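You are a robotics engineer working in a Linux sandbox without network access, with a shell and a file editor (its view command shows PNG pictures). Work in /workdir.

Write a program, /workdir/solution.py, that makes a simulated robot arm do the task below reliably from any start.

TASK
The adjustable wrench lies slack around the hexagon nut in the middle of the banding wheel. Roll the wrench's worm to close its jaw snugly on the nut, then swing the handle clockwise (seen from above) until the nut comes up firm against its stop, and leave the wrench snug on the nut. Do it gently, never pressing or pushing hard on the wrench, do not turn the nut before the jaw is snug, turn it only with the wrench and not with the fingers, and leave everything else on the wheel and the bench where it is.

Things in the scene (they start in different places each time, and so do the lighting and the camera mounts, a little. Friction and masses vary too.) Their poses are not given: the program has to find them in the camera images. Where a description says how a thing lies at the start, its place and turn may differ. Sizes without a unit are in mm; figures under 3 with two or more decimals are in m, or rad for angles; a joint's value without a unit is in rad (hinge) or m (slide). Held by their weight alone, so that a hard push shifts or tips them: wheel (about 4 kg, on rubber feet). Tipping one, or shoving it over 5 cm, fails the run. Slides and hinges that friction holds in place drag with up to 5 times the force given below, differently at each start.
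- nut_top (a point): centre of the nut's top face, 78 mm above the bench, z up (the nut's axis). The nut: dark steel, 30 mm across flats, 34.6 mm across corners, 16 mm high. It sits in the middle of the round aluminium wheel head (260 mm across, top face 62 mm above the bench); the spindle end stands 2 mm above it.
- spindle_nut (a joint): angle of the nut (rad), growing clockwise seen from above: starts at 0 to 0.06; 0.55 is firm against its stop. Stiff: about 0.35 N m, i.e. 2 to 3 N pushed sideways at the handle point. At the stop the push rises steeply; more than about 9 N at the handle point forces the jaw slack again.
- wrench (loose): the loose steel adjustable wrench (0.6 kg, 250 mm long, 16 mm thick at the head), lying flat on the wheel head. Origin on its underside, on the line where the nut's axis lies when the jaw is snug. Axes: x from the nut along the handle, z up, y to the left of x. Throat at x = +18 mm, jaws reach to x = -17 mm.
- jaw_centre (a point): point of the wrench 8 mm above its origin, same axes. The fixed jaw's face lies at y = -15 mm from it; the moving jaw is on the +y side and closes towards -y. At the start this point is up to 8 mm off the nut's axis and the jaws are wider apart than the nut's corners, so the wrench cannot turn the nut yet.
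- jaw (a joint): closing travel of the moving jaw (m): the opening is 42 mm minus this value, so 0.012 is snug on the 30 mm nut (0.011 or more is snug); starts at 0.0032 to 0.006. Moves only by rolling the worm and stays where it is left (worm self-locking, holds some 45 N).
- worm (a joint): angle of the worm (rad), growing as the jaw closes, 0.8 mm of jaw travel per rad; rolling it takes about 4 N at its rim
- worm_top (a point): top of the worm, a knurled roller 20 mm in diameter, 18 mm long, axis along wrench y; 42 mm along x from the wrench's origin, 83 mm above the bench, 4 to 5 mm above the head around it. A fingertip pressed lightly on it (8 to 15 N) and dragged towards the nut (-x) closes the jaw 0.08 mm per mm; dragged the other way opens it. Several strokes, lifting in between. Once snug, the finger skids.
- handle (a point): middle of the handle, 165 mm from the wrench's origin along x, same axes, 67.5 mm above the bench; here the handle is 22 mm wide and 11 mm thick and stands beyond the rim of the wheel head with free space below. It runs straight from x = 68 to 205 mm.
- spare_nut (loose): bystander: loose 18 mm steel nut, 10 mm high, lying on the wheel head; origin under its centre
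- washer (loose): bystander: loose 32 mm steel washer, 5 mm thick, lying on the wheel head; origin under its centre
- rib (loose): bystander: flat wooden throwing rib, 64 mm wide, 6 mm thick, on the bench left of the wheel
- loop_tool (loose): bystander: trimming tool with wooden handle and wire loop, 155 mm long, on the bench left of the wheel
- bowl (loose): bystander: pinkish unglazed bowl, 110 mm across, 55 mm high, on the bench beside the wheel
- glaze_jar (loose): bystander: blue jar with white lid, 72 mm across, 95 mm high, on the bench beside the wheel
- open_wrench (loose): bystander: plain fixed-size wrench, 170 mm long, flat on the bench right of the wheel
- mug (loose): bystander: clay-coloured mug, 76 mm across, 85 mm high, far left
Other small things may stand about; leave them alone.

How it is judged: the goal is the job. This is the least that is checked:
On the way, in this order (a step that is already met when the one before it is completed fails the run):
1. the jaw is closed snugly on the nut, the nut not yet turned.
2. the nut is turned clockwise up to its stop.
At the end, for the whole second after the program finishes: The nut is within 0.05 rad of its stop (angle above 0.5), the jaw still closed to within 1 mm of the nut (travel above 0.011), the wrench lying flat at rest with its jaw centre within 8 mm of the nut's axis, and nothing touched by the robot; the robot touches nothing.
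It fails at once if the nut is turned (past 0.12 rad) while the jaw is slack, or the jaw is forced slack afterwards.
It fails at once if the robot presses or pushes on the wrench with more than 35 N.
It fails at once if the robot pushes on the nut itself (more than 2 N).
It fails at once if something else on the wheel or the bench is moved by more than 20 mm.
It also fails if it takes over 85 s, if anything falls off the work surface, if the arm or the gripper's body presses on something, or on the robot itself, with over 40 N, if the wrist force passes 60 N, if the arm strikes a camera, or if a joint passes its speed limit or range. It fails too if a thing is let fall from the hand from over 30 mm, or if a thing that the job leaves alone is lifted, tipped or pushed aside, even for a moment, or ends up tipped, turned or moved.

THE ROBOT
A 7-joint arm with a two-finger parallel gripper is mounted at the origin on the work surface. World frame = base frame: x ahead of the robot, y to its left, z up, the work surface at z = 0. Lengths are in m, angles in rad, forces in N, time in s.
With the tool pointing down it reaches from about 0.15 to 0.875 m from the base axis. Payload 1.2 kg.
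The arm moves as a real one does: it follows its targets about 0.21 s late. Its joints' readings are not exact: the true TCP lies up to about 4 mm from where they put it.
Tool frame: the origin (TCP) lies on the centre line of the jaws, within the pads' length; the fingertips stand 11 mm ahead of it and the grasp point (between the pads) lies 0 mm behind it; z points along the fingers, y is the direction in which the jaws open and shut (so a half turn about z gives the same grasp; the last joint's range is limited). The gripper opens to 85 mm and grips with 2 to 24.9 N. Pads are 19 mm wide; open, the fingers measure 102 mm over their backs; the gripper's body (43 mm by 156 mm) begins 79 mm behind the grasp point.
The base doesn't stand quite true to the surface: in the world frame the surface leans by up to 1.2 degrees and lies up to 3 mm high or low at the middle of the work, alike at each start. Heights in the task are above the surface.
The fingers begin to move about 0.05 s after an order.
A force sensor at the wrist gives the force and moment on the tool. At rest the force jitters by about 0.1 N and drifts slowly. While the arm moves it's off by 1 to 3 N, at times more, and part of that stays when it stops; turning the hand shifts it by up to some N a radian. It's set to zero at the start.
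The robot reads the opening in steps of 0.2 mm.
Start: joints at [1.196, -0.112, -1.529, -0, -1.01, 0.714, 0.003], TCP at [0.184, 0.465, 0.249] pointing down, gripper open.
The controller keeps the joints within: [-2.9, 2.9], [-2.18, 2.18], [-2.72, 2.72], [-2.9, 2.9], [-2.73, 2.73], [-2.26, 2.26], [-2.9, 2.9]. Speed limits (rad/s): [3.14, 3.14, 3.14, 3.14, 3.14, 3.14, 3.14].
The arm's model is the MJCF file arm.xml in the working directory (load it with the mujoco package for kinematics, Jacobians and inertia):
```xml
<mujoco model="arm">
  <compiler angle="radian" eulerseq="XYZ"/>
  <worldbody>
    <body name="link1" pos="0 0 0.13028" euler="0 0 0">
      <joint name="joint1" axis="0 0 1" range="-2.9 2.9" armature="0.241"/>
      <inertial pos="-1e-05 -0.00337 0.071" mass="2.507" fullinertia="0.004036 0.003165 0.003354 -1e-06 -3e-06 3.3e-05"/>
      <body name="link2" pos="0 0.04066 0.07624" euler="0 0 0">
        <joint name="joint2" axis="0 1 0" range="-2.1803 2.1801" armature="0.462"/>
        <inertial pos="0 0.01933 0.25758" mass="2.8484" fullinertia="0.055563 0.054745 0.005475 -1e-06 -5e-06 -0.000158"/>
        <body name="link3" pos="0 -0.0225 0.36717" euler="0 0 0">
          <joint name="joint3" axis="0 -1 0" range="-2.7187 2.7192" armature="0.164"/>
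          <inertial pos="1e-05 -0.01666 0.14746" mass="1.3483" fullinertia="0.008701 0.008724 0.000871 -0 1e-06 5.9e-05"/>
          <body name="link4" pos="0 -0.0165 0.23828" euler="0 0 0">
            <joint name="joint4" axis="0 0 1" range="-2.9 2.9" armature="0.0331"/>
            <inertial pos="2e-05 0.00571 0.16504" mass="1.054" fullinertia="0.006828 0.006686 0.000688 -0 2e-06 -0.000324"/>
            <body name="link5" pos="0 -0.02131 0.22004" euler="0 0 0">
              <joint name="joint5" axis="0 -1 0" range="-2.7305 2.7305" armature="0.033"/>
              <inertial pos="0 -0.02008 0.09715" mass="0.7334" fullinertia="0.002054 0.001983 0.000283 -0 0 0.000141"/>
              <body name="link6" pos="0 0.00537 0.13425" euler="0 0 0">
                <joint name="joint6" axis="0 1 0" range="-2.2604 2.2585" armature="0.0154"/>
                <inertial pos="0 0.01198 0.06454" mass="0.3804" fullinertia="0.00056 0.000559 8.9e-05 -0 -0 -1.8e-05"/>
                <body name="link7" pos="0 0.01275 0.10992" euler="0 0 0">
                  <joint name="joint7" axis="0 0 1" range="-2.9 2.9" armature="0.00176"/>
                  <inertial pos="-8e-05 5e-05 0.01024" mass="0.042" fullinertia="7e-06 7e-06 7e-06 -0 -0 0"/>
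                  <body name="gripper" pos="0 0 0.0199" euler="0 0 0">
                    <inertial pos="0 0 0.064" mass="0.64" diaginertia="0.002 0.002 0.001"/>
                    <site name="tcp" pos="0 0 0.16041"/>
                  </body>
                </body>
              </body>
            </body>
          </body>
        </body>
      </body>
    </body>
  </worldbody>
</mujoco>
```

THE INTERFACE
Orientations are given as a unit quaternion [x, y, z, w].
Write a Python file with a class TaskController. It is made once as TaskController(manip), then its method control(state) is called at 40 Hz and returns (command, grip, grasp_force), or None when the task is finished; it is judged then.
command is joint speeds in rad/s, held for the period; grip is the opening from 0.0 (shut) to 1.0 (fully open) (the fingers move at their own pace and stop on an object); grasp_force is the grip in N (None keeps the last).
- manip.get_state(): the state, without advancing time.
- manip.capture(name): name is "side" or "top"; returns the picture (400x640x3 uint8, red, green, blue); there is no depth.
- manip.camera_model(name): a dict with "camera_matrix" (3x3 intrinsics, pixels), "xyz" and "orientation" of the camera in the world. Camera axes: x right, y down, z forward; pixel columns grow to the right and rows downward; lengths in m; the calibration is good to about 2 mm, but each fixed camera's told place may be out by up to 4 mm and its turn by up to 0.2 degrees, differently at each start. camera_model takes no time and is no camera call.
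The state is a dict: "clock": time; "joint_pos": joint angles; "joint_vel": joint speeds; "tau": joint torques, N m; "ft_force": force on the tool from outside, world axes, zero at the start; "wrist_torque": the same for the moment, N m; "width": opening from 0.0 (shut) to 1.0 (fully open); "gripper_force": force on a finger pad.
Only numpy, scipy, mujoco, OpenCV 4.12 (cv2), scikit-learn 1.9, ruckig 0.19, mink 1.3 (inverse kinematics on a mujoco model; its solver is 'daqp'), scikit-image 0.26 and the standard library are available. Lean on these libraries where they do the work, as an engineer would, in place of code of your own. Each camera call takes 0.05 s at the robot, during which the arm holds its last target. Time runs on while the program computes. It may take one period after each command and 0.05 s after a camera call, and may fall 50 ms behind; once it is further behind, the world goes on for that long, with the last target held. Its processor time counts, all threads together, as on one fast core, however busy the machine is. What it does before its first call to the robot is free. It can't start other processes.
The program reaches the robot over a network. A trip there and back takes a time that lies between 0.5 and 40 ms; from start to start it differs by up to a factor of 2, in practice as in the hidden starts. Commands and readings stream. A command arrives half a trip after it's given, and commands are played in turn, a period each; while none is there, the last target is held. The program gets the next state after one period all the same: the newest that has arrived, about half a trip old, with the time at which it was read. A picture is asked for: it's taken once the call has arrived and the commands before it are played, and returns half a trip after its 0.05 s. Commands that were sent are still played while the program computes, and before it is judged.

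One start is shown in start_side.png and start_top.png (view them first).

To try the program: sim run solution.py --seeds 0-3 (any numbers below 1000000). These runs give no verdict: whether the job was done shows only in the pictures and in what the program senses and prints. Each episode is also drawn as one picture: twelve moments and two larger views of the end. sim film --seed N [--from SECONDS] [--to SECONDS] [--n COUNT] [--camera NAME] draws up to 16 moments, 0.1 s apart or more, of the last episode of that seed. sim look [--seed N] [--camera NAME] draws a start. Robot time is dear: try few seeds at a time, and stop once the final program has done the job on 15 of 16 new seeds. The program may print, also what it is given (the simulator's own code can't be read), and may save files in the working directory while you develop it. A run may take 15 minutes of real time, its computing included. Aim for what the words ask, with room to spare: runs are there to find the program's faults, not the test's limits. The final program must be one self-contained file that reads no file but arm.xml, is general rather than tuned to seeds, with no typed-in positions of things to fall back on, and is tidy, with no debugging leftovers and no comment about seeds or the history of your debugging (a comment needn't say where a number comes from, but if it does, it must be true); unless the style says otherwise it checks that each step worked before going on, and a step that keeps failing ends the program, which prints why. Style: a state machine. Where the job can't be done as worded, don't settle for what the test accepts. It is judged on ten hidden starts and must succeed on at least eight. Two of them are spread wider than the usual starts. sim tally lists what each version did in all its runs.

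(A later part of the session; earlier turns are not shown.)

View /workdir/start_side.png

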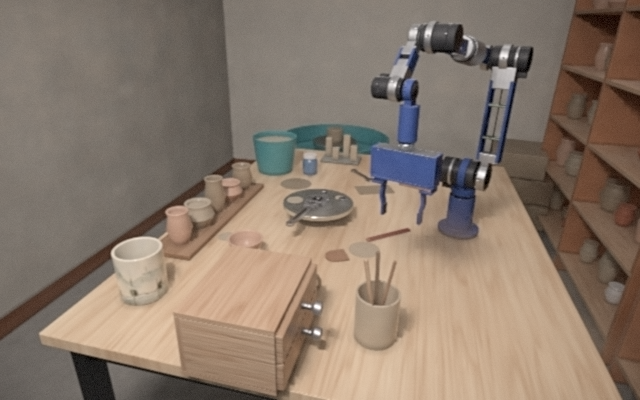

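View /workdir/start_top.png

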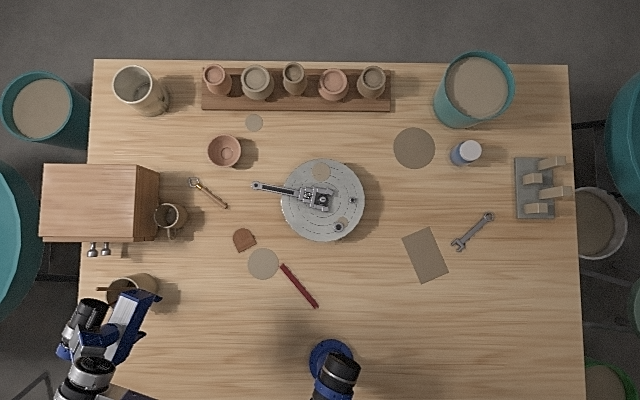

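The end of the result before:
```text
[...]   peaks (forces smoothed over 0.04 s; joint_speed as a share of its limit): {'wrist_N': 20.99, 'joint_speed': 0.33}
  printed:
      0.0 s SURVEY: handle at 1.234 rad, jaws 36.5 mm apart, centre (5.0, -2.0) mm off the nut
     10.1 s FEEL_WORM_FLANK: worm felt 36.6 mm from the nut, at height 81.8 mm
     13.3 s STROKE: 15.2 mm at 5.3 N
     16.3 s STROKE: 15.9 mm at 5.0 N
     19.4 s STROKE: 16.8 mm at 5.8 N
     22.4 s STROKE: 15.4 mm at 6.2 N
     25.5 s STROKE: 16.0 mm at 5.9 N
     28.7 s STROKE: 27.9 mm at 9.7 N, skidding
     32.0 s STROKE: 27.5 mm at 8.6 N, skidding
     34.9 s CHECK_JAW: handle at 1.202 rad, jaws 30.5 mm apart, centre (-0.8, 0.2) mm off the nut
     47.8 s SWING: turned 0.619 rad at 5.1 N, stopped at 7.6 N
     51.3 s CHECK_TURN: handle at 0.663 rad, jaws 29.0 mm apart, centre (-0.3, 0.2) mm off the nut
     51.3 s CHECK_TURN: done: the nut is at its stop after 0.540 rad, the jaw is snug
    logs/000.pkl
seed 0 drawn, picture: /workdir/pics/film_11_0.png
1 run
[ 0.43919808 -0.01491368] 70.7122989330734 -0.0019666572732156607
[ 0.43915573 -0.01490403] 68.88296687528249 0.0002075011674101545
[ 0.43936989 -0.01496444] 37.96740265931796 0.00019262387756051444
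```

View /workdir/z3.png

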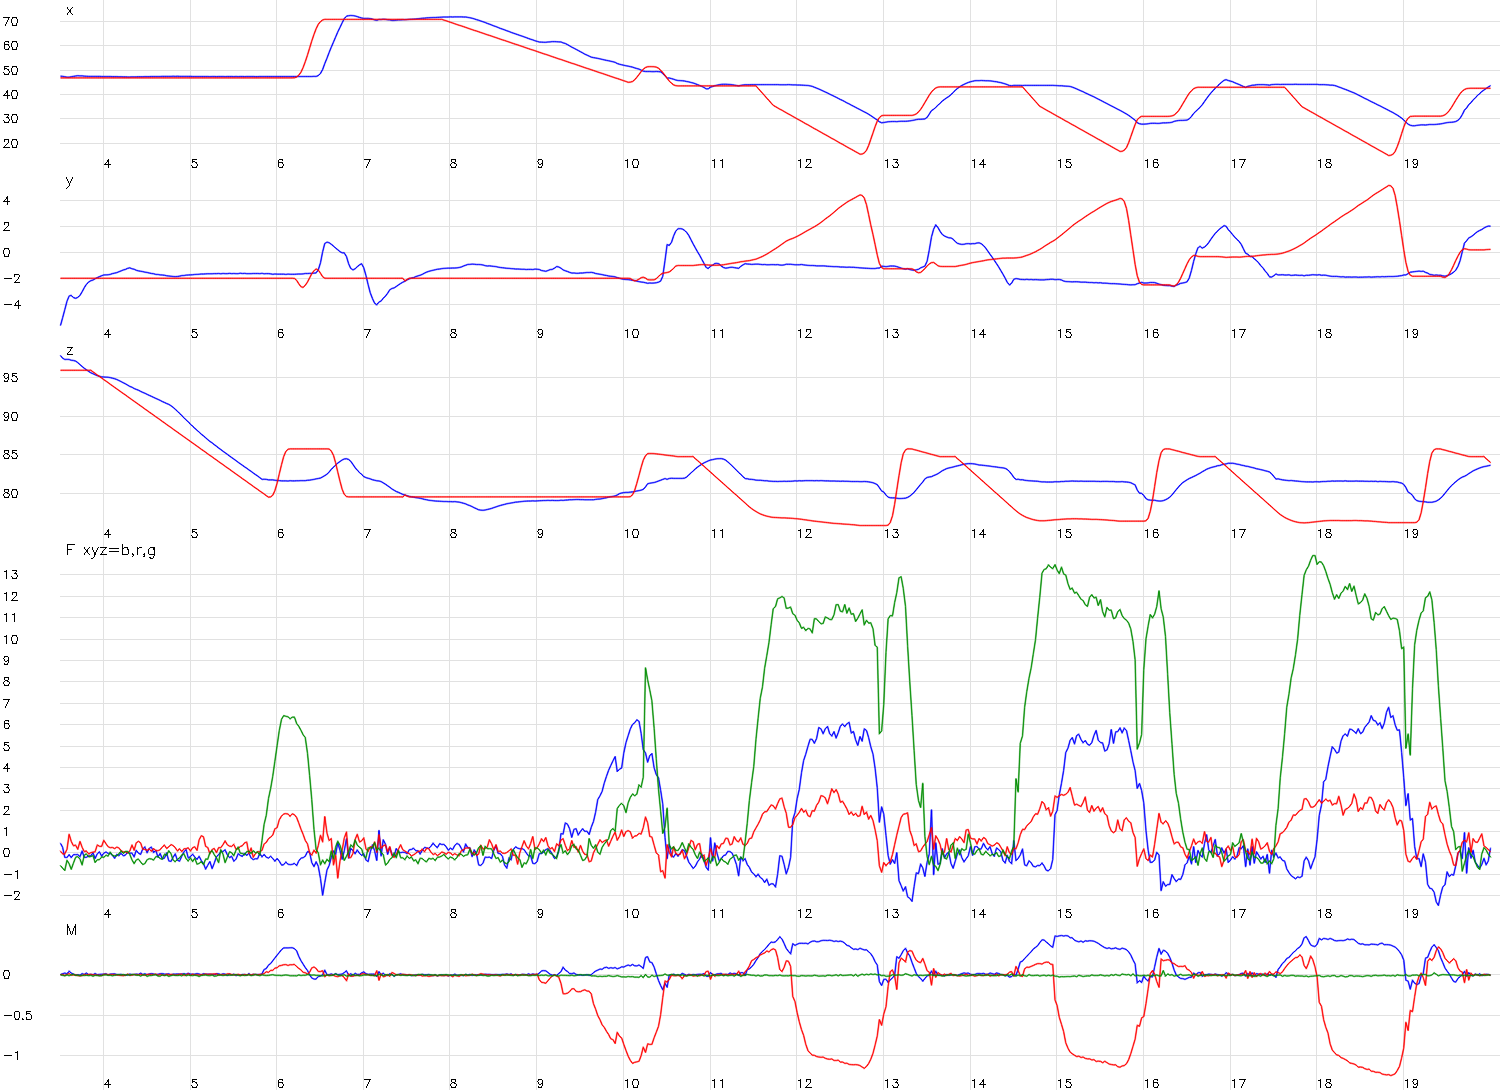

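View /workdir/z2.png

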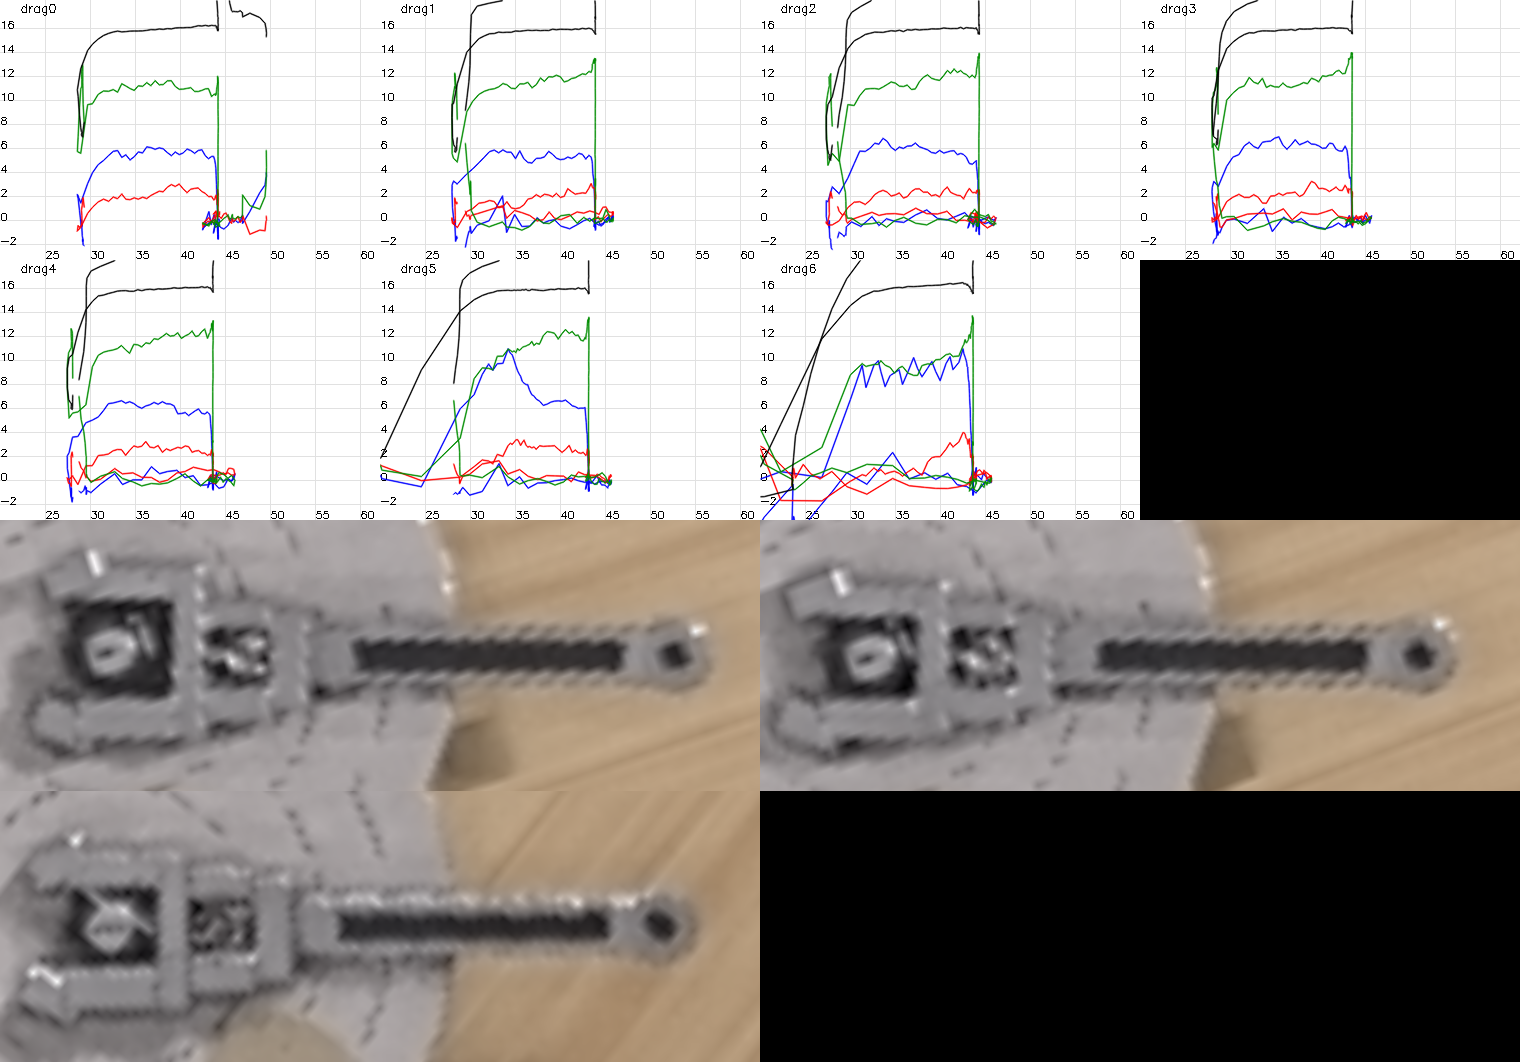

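```bash
cd /workdir; cat > dump.py <<'E'
import pickle,numpy as np,sys
np.set_printoptions(precision=1,suppress=True,linewidth=200)
log,_,info=pickle.load(open(sys.argv[1],'rb')); t0,t1,n=float(sys.argv[2]),float(sys.argv[3]),int(sys.argv[4]); c=np.r_[info['c'],0]
Rz=lambda a:np.array([[np.cos(a),-np.sin(a),0],[np.sin(a),np.cos(a),0],[0,0,1]])
for l in [l for l in log if t0<=l['clock']<=t1][::n]:
    a=info['a']
    if l['tag']=='SWING': a=np.arctan2(*(l['tip']-c)[1::-1])-0.11
    R=Rz(a); print('%.2f'%l['clock'],l['tag'],'%.3f'%a,(l['tip']-c)@R*1e3,(l['goal'][:3]-c)@R*1e3,l['f']@R,'w%.3f'%l['width'])
E
python dump.py logs/000.pkl 8.8 10.5 2; python dump.py logs/000.pkl 37 49 6
```

View /workdir/pics/film_11_0.png

```text
8.80 FEEL_WORM_FLANK 1.234 [64.4 -1.3 79. ] [60.2 -2.  79.6] [-0.1 -0.2  0. ] w0.005
8.85 FEEL_WORM_FLANK 1.234 [63.8 -1.3 79.1] [59.6 -2.  79.6] [-0.2  0.3 -0.3] w0.005
8.90 FEEL_WORM_FLANK 1.234 [63.1 -1.3 79.1] [59.  -2.  79.6] [-0.3  0.4 -0.2] w0.005
8.95 FEEL_WORM_FLANK 1.234 [62.5 -1.3 79.1] [58.4 -2.  79.6] [-0.6  0.5  0.1] w0.005
9.00 FEEL_WORM_FLANK 1.234 [61.9 -1.3 79.1] [57.8 -2.  79.6] [-0.8  0.4  0.3] w0.005
9.05 FEEL_WORM_FLANK 1.234 [61.7 -1.4 79.2] [57.2 -2.  79.6] [-0.5  0.4  0.3] w0.005
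9.10 FEEL_WORM_FLANK 1.234 [61.6 -1.4 79.2] [56.6 -2.  79.6] [-0.3  0.6  0.2] w0.005
9.15 FEEL_WORM_FLANK 1.234 [61.7 -1.3 79.2] [56.  -2.  79.6] [-0.2  0.4  0.2] w0.005
9.20 FEEL_WORM_FLANK 1.234 [61.8 -1.2 79.2] [55.4 -2.  79.6] [-0.4  0.2  0.1] w0.005
9.25 FEEL_WORM_FLANK 1.234 [61.7 -1.1 79.2] [54.8 -2.  79.6] [-0.5  0.3  0.1] w0.005
9.30 FEEL_WORM_FLANK 1.234 [61.3 -1.3 79.2] [54.2 -2.  79.6] [0.3 0.5 0.4] w0.005
9.35 FEEL_WORM_FLANK 1.234 [60.6 -1.5 79.2] [53.6 -2.  79.6] [0.9 0.4 0.2] w0.005
9.40 FEEL_WORM_FLANK 1.234 [59.6 -1.6 79.3] [53.  -2.  79.6] [0.7 0.3 0.3] w0.005
9.45 FEEL_WORM_FLANK 1.234 [58.7 -1.6 79.3] [52.4 -2.  79.6] [0.6 0.4 0.5] w0.005
9.50 FEEL_WORM_FLANK 1.234 [57.7 -1.6 79.3] [51.8 -2.  79.6] [0.6 0.2 0.3] w0.005
9.55 FEEL_WORM_FLANK 1.234 [56.7 -1.5 79.3] [51.2 -2.  79.6] [ 0.7  0.1 -0. ] w0.005
9.60 FEEL_WORM_FLANK 1.234 [55.9 -1.5 79.3] [50.6 -2.  79.6] [ 0.6 -0.2  0.3] w0.005
9.65 FEEL_WORM_FLANK 1.234 [55.3 -1.5 79.3] [50.  -2.  79.6] [ 0.8 -0.3  0.6] w0.005
9.70 FEEL_WORM_FLANK 1.234 [54.9 -1.6 79.3] [49.4 -2.  79.6] [1.6 0.2 0.4] w0.005
9.75 FEEL_WORM_FLANK 1.234 [54.6 -1.7 79.4] [48.8 -2.  79.6] [2.3 0.5 0.3] w0.005
9.80 FEEL_WORM_FLANK 1.234 [54.2 -1.8 79.5] [48.2 -2.  79.6] [2.9 0.6 0.6] w0.005
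9.85 FEEL_WORM_FLANK 1.234 [53.8 -1.8 79.6] [47.6 -2.  79.6] [3.5 0.5 1. ] w0.005
9.90 FEEL_WORM_FLANK 1.234 [53.3 -1.9 79.8] [47.  -2.  79.6] [4.  0.8 1.3] w0.005
9.95 FEEL_WORM_FLANK 1.234 [52.5 -2.  80. ] [46.4 -2.  79.6] [3.7 0.8 2. ] w0.005
10.00 FEEL_WORM_FLANK 1.234 [52.1 -2.  80.2] [45.8 -2.  79.6] [3.8 0.9 2.5] w0.005
10.05 FEEL_WORM_FLANK 1.234 [51.8 -2.1 80.2] [45.2 -2.  79.6] [4.8 0.9 2.4] w0.005
10.10 FEEL_WORM_FLANK 1.234 [51.4 -2.1 80.3] [45.5 -2.1 79.9] [5.4 0.9 2.8] w0.005
10.15 FEEL_WORM_FLANK 1.234 [50.8 -2.2 80.4] [47.1 -2.1 81.4] [5.8 0.8 2.9] w0.005
10.20 FEEL_WORM_FLANK 1.234 [50.2 -2.3 80.5] [49.5 -1.9 83.5] [5.6 0.9 3.2] w0.005
10.25 FEEL_WORM_FLANK 1.234 [49.6 -2.3 80.9] [51.2 -2.  85. ] [4.7 1.2 5.3] w0.005
10.30 FEEL_WORM_FLANK 1.234 [49.6 -2.3 81.4] [51.6 -2.1 85.3] [4.1 1.3 8.3] w0.005
10.35 drag0 1.234 [49.5 -2.3 81.5] [51.5 -2.1 85.2] [4.  0.6 7.1] w0.005
10.40 drag0 1.234 [49.5 -2.3 81.7] [50.9 -1.8 85.2] [3.4 0.1 4.6] w0.005
10.45 drag0 1.234 [48.8 -1.8 81.9] [49.1 -1.6 85.1] [ 2.6 -0.6  2.2] w0.005
10.50 drag0 1.234 [46.9  0.6 81.9] [46.8 -1.5 85. ] [ 0.6 -0.5  1.6] w0.005
37.02 SWING 1.298 [164.5  18.2 163.5] [162.2  18.6  83.8] [ 0.1 -1.4  0.9] w0.005
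37.17 SWING 1.301 [164.2  18.1 116.5] [162.2  18.1  63.8] [-1.1  0.6 -0.4] w0.005
37.32 SWING 1.305 [163.8  18.1  82.2] [162.3  17.4  61.8] [-0.6 -0.4 -0.4] w0.005
37.47 SWING 1.306 [163.4  18.   67. ] [162.3  17.3  61.8] [-0.5 -0.  -0.7] w0.005
37.62 SWING 1.303 [163.4  18.   63.3] [162.3  17.7  61.8] [-0.5  0.  -0.2] w0.005
37.77 SWING 1.304 [163.3  18.   62.3] [162.3  17.7  61.8] [-0.7  0.2  0.3] w0.005
37.92 SWING 1.305 [163.1  18.   61.8] [163.   17.8  61.8] [-0.5  0.3  0.5] w0.005
38.07 SWING 1.306 [163.3  18.   61.5] [162.3  17.3  61.8] [-0.3  0.3  0.3] w0.005
38.22 SWING 1.306 [163.1  18.   61.4] [162.3  17.3  61.8] [-0.6  0.1  0.3] w0.005
38.37 SWING 1.306 [163.1  18.   61.3] [162.3  17.3  61.8] [-0.5 -0.1  0.3] w0.005
38.52 SWING 1.306 [163.1  18.   61.3] [162.6  14.6  61.8] [ 0. -0.  0.] w0.005
38.67 SWING 1.306 [162.4  17.9  60. ] [162.8  11.8  61.8] [ 0.3  0.4 -0.4] w0.005
38.82 SWING 1.297 [161.7  17.9  59. ] [163.   10.6  61.8] [ 0.3 -0.1 -0.2] w0.005
38.97 SWING 1.273 [162.2  17.9  60.3] [163.   11.7  61.8] [ 0.7 -0.2 -0.1] w0.005
39.12 SWING 1.252 [162.4  17.9  61. ] [163.1  12.3  61.8] [ 0.7  0.5 -0.1] w0.005
39.27 SWING 1.247 [162.7  18.   60.9] [163.3  10.3  61.8] [-0.3  1.8  0.3] w0.005
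39.42 SWING 1.237 [163.   18.   60.9] [163.    9.2  61.8] [-1.6  2.8  1.9] w0.005
39.57 SWING 1.220 [163.1  18.   60.8] [162.3   9.4  61.8] [-1.5  4.3  1.8] w0.005
39.72 SWING 1.203 [163.   18.   60.8] [162.    9.5  61.8] [-0.3  5.   2.2] w0.005
39.87 SWING 1.190 [162.9  18.   60.8] [161.6   9.   61.8] [-0.2  6.1  2.4] w0.005
40.02 SWING 1.173 [162.8  18.   60.8] [161.5   9.   61.8] [0.5 5.9 1.8] w0.005
40.17 SWING 1.156 [162.8  18.   60.8] [161.3   8.9  61.8] [0.4 5.9 1.8] w0.005
40.32 SWING 1.140 [162.7  18.   60.8] [161.2   8.9  61.8] [0.7 6.1 1.8] w0.005
40.47 SWING 1.123 [162.6  18.   60.8] [161.1   8.8  61.8] [0.8 5.6 1.8] w0.005
40.62 SWING 1.106 [162.6  18.   60.8] [161.1   8.8  61.8] [0.8 5.5 1.5] w0.005
40.77 SWING 1.090 [162.5  17.9  60.8] [161.    8.8  61.8] [0.3 5.4 1.8] w0.005
40.92 SWING 1.073 [162.4  17.9  60.8] [160.9   8.8  61.8] [0.5 5.7 1.6] w0.005
41.07 SWING 1.057 [162.4  17.9  60.7] [160.7   8.8  61.8] [0.3 5.5 1.6] w0.005
41.22 SWING 1.040 [162.3  17.9  60.8] [160.7   8.7  61.8] [0.4 5.3 1.4] w0.005
41.37 SWING 1.023 [162.2  17.9  60.7] [160.6   8.7  61.8] [0.9 5.1 1.1] w0.005
41.52 SWING 1.007 [162.2  17.9  60.7] [160.7   8.7  61.8] [0.7 5.2 0.9] w0.005
41.67 SWING 0.990 [162.1  17.9  60.7] [160.6   8.6  61.8] [0.3 5.1 1.2] w0.005
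41.82 SWING 0.973 [162.1  17.9  60.7] [160.5   8.6  61.8] [0.3 5.5 1.3] w0.005
41.97 SWING 0.957 [162.   17.9  60.7] [160.3   8.6  61.8] [-0.1  4.7  1.3] w0.005
42.12 SWING 0.940 [161.9  17.9  60.7] [160.2   8.6  61.8] [0.7 4.8 1.1] w0.005
42.27 SWING 0.923 [161.9  17.9  60.7] [160.3   8.5  61.8] [1.  4.5 1.5] w0.005
42.42 SWING 0.907 [161.8  17.9  60.7] [160.3   8.5  61.8] [0.4 4.9 1.1] w0.005
42.57 SWING 0.890 [161.8  17.9  60.7] [160.1   8.4  61.8] [-0.2  5.   1.3] w0.005
42.72 SWING 0.874 [161.7  17.9  60.7] [160.    8.4  61.8] [0.7 4.4 1.2] w0.005
42.87 SWING 0.857 [161.6  17.9  60.7] [160.1   8.4  61.8] [1.3 4.5 0.8] w0.005
43.02 SWING 0.841 [161.6  17.8  60.7] [160.2   8.3  61.8] [0.8 4.9 1. ] w0.005
43.17 SWING 0.824 [161.5  17.8  60.7] [160.2   8.5  61.8] [0.6 4.8 1. ] w0.005
43.32 SWING 0.808 [161.5  17.8  60.7] [160.   10.   61.8] [-0.   4.3  1.5] w0.005
43.47 SWING 0.796 [161.5  17.8  60.7] [159.9  10.6  61.8] [0.2 4.6 0.8] w0.005
43.62 SWING 0.787 [161.4  17.8  60.7] [159.8  10.8  61.8] [0.5 4.6 0.8] w0.005
43.77 SWING 0.780 [161.4  17.8  60.7] [159.7  10.8  61.8] [0.1 4.7 1.1] w0.005
43.92 SWING 0.772 [161.4  17.8  60.7] [159.6  10.9  61.8] [0.2 4.5 1. ] w0.005
44.07 SWING 0.765 [161.4  17.8  60.7] [159.5  10.9  61.8] [0.1 4.2 1. ] w0.005
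44.22 SWING 0.758 [161.3  17.8  60.7] [159.6  10.8  61.8] [0.8 4.3 0.7] w0.005
44.37 SWING 0.750 [161.3  17.8  60.7] [159.6  10.8  61.8] [0.2 4.8 0.4] w0.005
44.52 SWING 0.743 [161.3  17.8  60.7] [159.5  10.7  61.8] [0.7 4.4 0.6] w0.005
44.67 SWING 0.736 [161.2  17.8  60.7] [159.5  10.7  61.8] [0.3 4.  0.9] w0.005
44.82 SWING 0.728 [161.2  17.8  60.7] [159.5  10.7  61.8] [0.4 4.5 0.6] w0.005
44.97 SWING 0.721 [161.2  17.8  60.7] [159.5  10.7  61.8] [0.7 4.3 0.4] w0.005
45.12 SWING 0.714 [161.2  17.8  60.7] [159.5  10.7  61.8] [0.2 4.  0.8] w0.005
45.27 SWING 0.706 [161.2  17.8  60.7] [159.4  10.7  61.8] [0.1 4.2 0.8] w0.005
45.42 SWING 0.699 [161.2  17.8  60.7] [159.4  10.7  61.8] [0.3 4.2 0.5] w0.005
45.57 SWING 0.691 [161.1  17.8  60.7] [159.2  10.7  61.8] [0.1 4.  0.5] w0.005
45.72 SWING 0.684 [161.1  17.8  60.7] [159.2  10.7  61.8] [0.3 4.5 0.6] w0.005
45.87 SWING 0.677 [161.1  17.8  60.7] [159.2  10.6  61.8] [0.5 4.2 0.6] w0.005
46.02 SWING 0.670 [161.1  17.8  60.7] [159.2  10.6  61.8] [0.6 4.2 0.4] w0.005
46.17 SWING 0.664 [161.   17.8  60.8] [159.2  10.3  61.8] [0.5 4.5 1. ] w0.005
46.32 SWING 0.659 [161.   17.8  60.7] [159.2   9.8  61.8] [0.5 4.7 0.8] w0.005
46.47 SWING 0.654 [160.9  17.8  60.8] [159.2   9.5  61.8] [0.8 5.3 0.6] w0.005
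46.62 SWING 0.649 [160.9  17.8  60.8] [159.2   9.2  61.8] [0.4 5.1 1.4] w0.005
46.77 SWING 0.644 [160.8  17.8  60.7] [159.1   8.7  61.8] [0.2 6.  1.5] w0.005
46.92 SWING 0.639 [160.8  17.8  60.7] [159.1   8.3  61.8] [0.8 6.3 1.7] w0.005
47.07 SWING 0.633 [160.7  17.8  60.7] [159.    8.1  61.8] [0.3 6.3 1.6] w0.005
47.22 SWING 0.628 [160.7  17.7  60.8] [158.9   7.7  61.8] [0.8 6.6 1.5] w0.005
47.37 SWING 0.623 [160.6  17.7  60.8] [158.9   7.4  61.8] [0.7 6.8 1.9] w0.005
47.52 SWING 0.618 [160.6  17.7  60.8] [158.8   6.9  61.8] [0.3 7.  1.7] w0.005
47.67 SWING 0.613 [160.6  17.7  60.8] [158.6   6.6  61.8] [0.5 7.3 1.7] w0.005
47.82 SWING 0.608 [160.5  17.7  60.8] [158.4   7.   61.8] [0.6 7.6 1.8] w0.005
47.97 SWING 0.602 [160.5  17.7  60.8] [159.3  13.9  61.5] [1.2 7.2 2. ] w0.005
48.12 SWING 0.603 [160.6  17.7  60.8] [160.6  20.2  61.3] [0.3 6.2 1.5] w0.005
48.27 SWING 0.613 [160.8  17.8  60.7] [162.  25.  61.] [-2.2  3.2  1.5] w0.005
48.42 SWING 0.625 [163.7  18.1  60.6] [162.8  26.9  60.8] [-0.5  0.3 -0.2] w0.005
48.57 SWING 0.652 [165.2  18.2  60.6] [163.5  22.4  60.8] [-0.5 -0.3  0. ] w0.005
48.72 CHECK_TURN 1.234 [149.4 -73.6  60.7] [148.9 -71.1  62.8] [-0.4 -1.3 -0.6] w0.005
48.87 CHECK_TURN 1.234 [149.8 -72.7  61.1] [148.9 -71.1  82.8] [ 0.4 -1.6 -1.1] w0.005
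```

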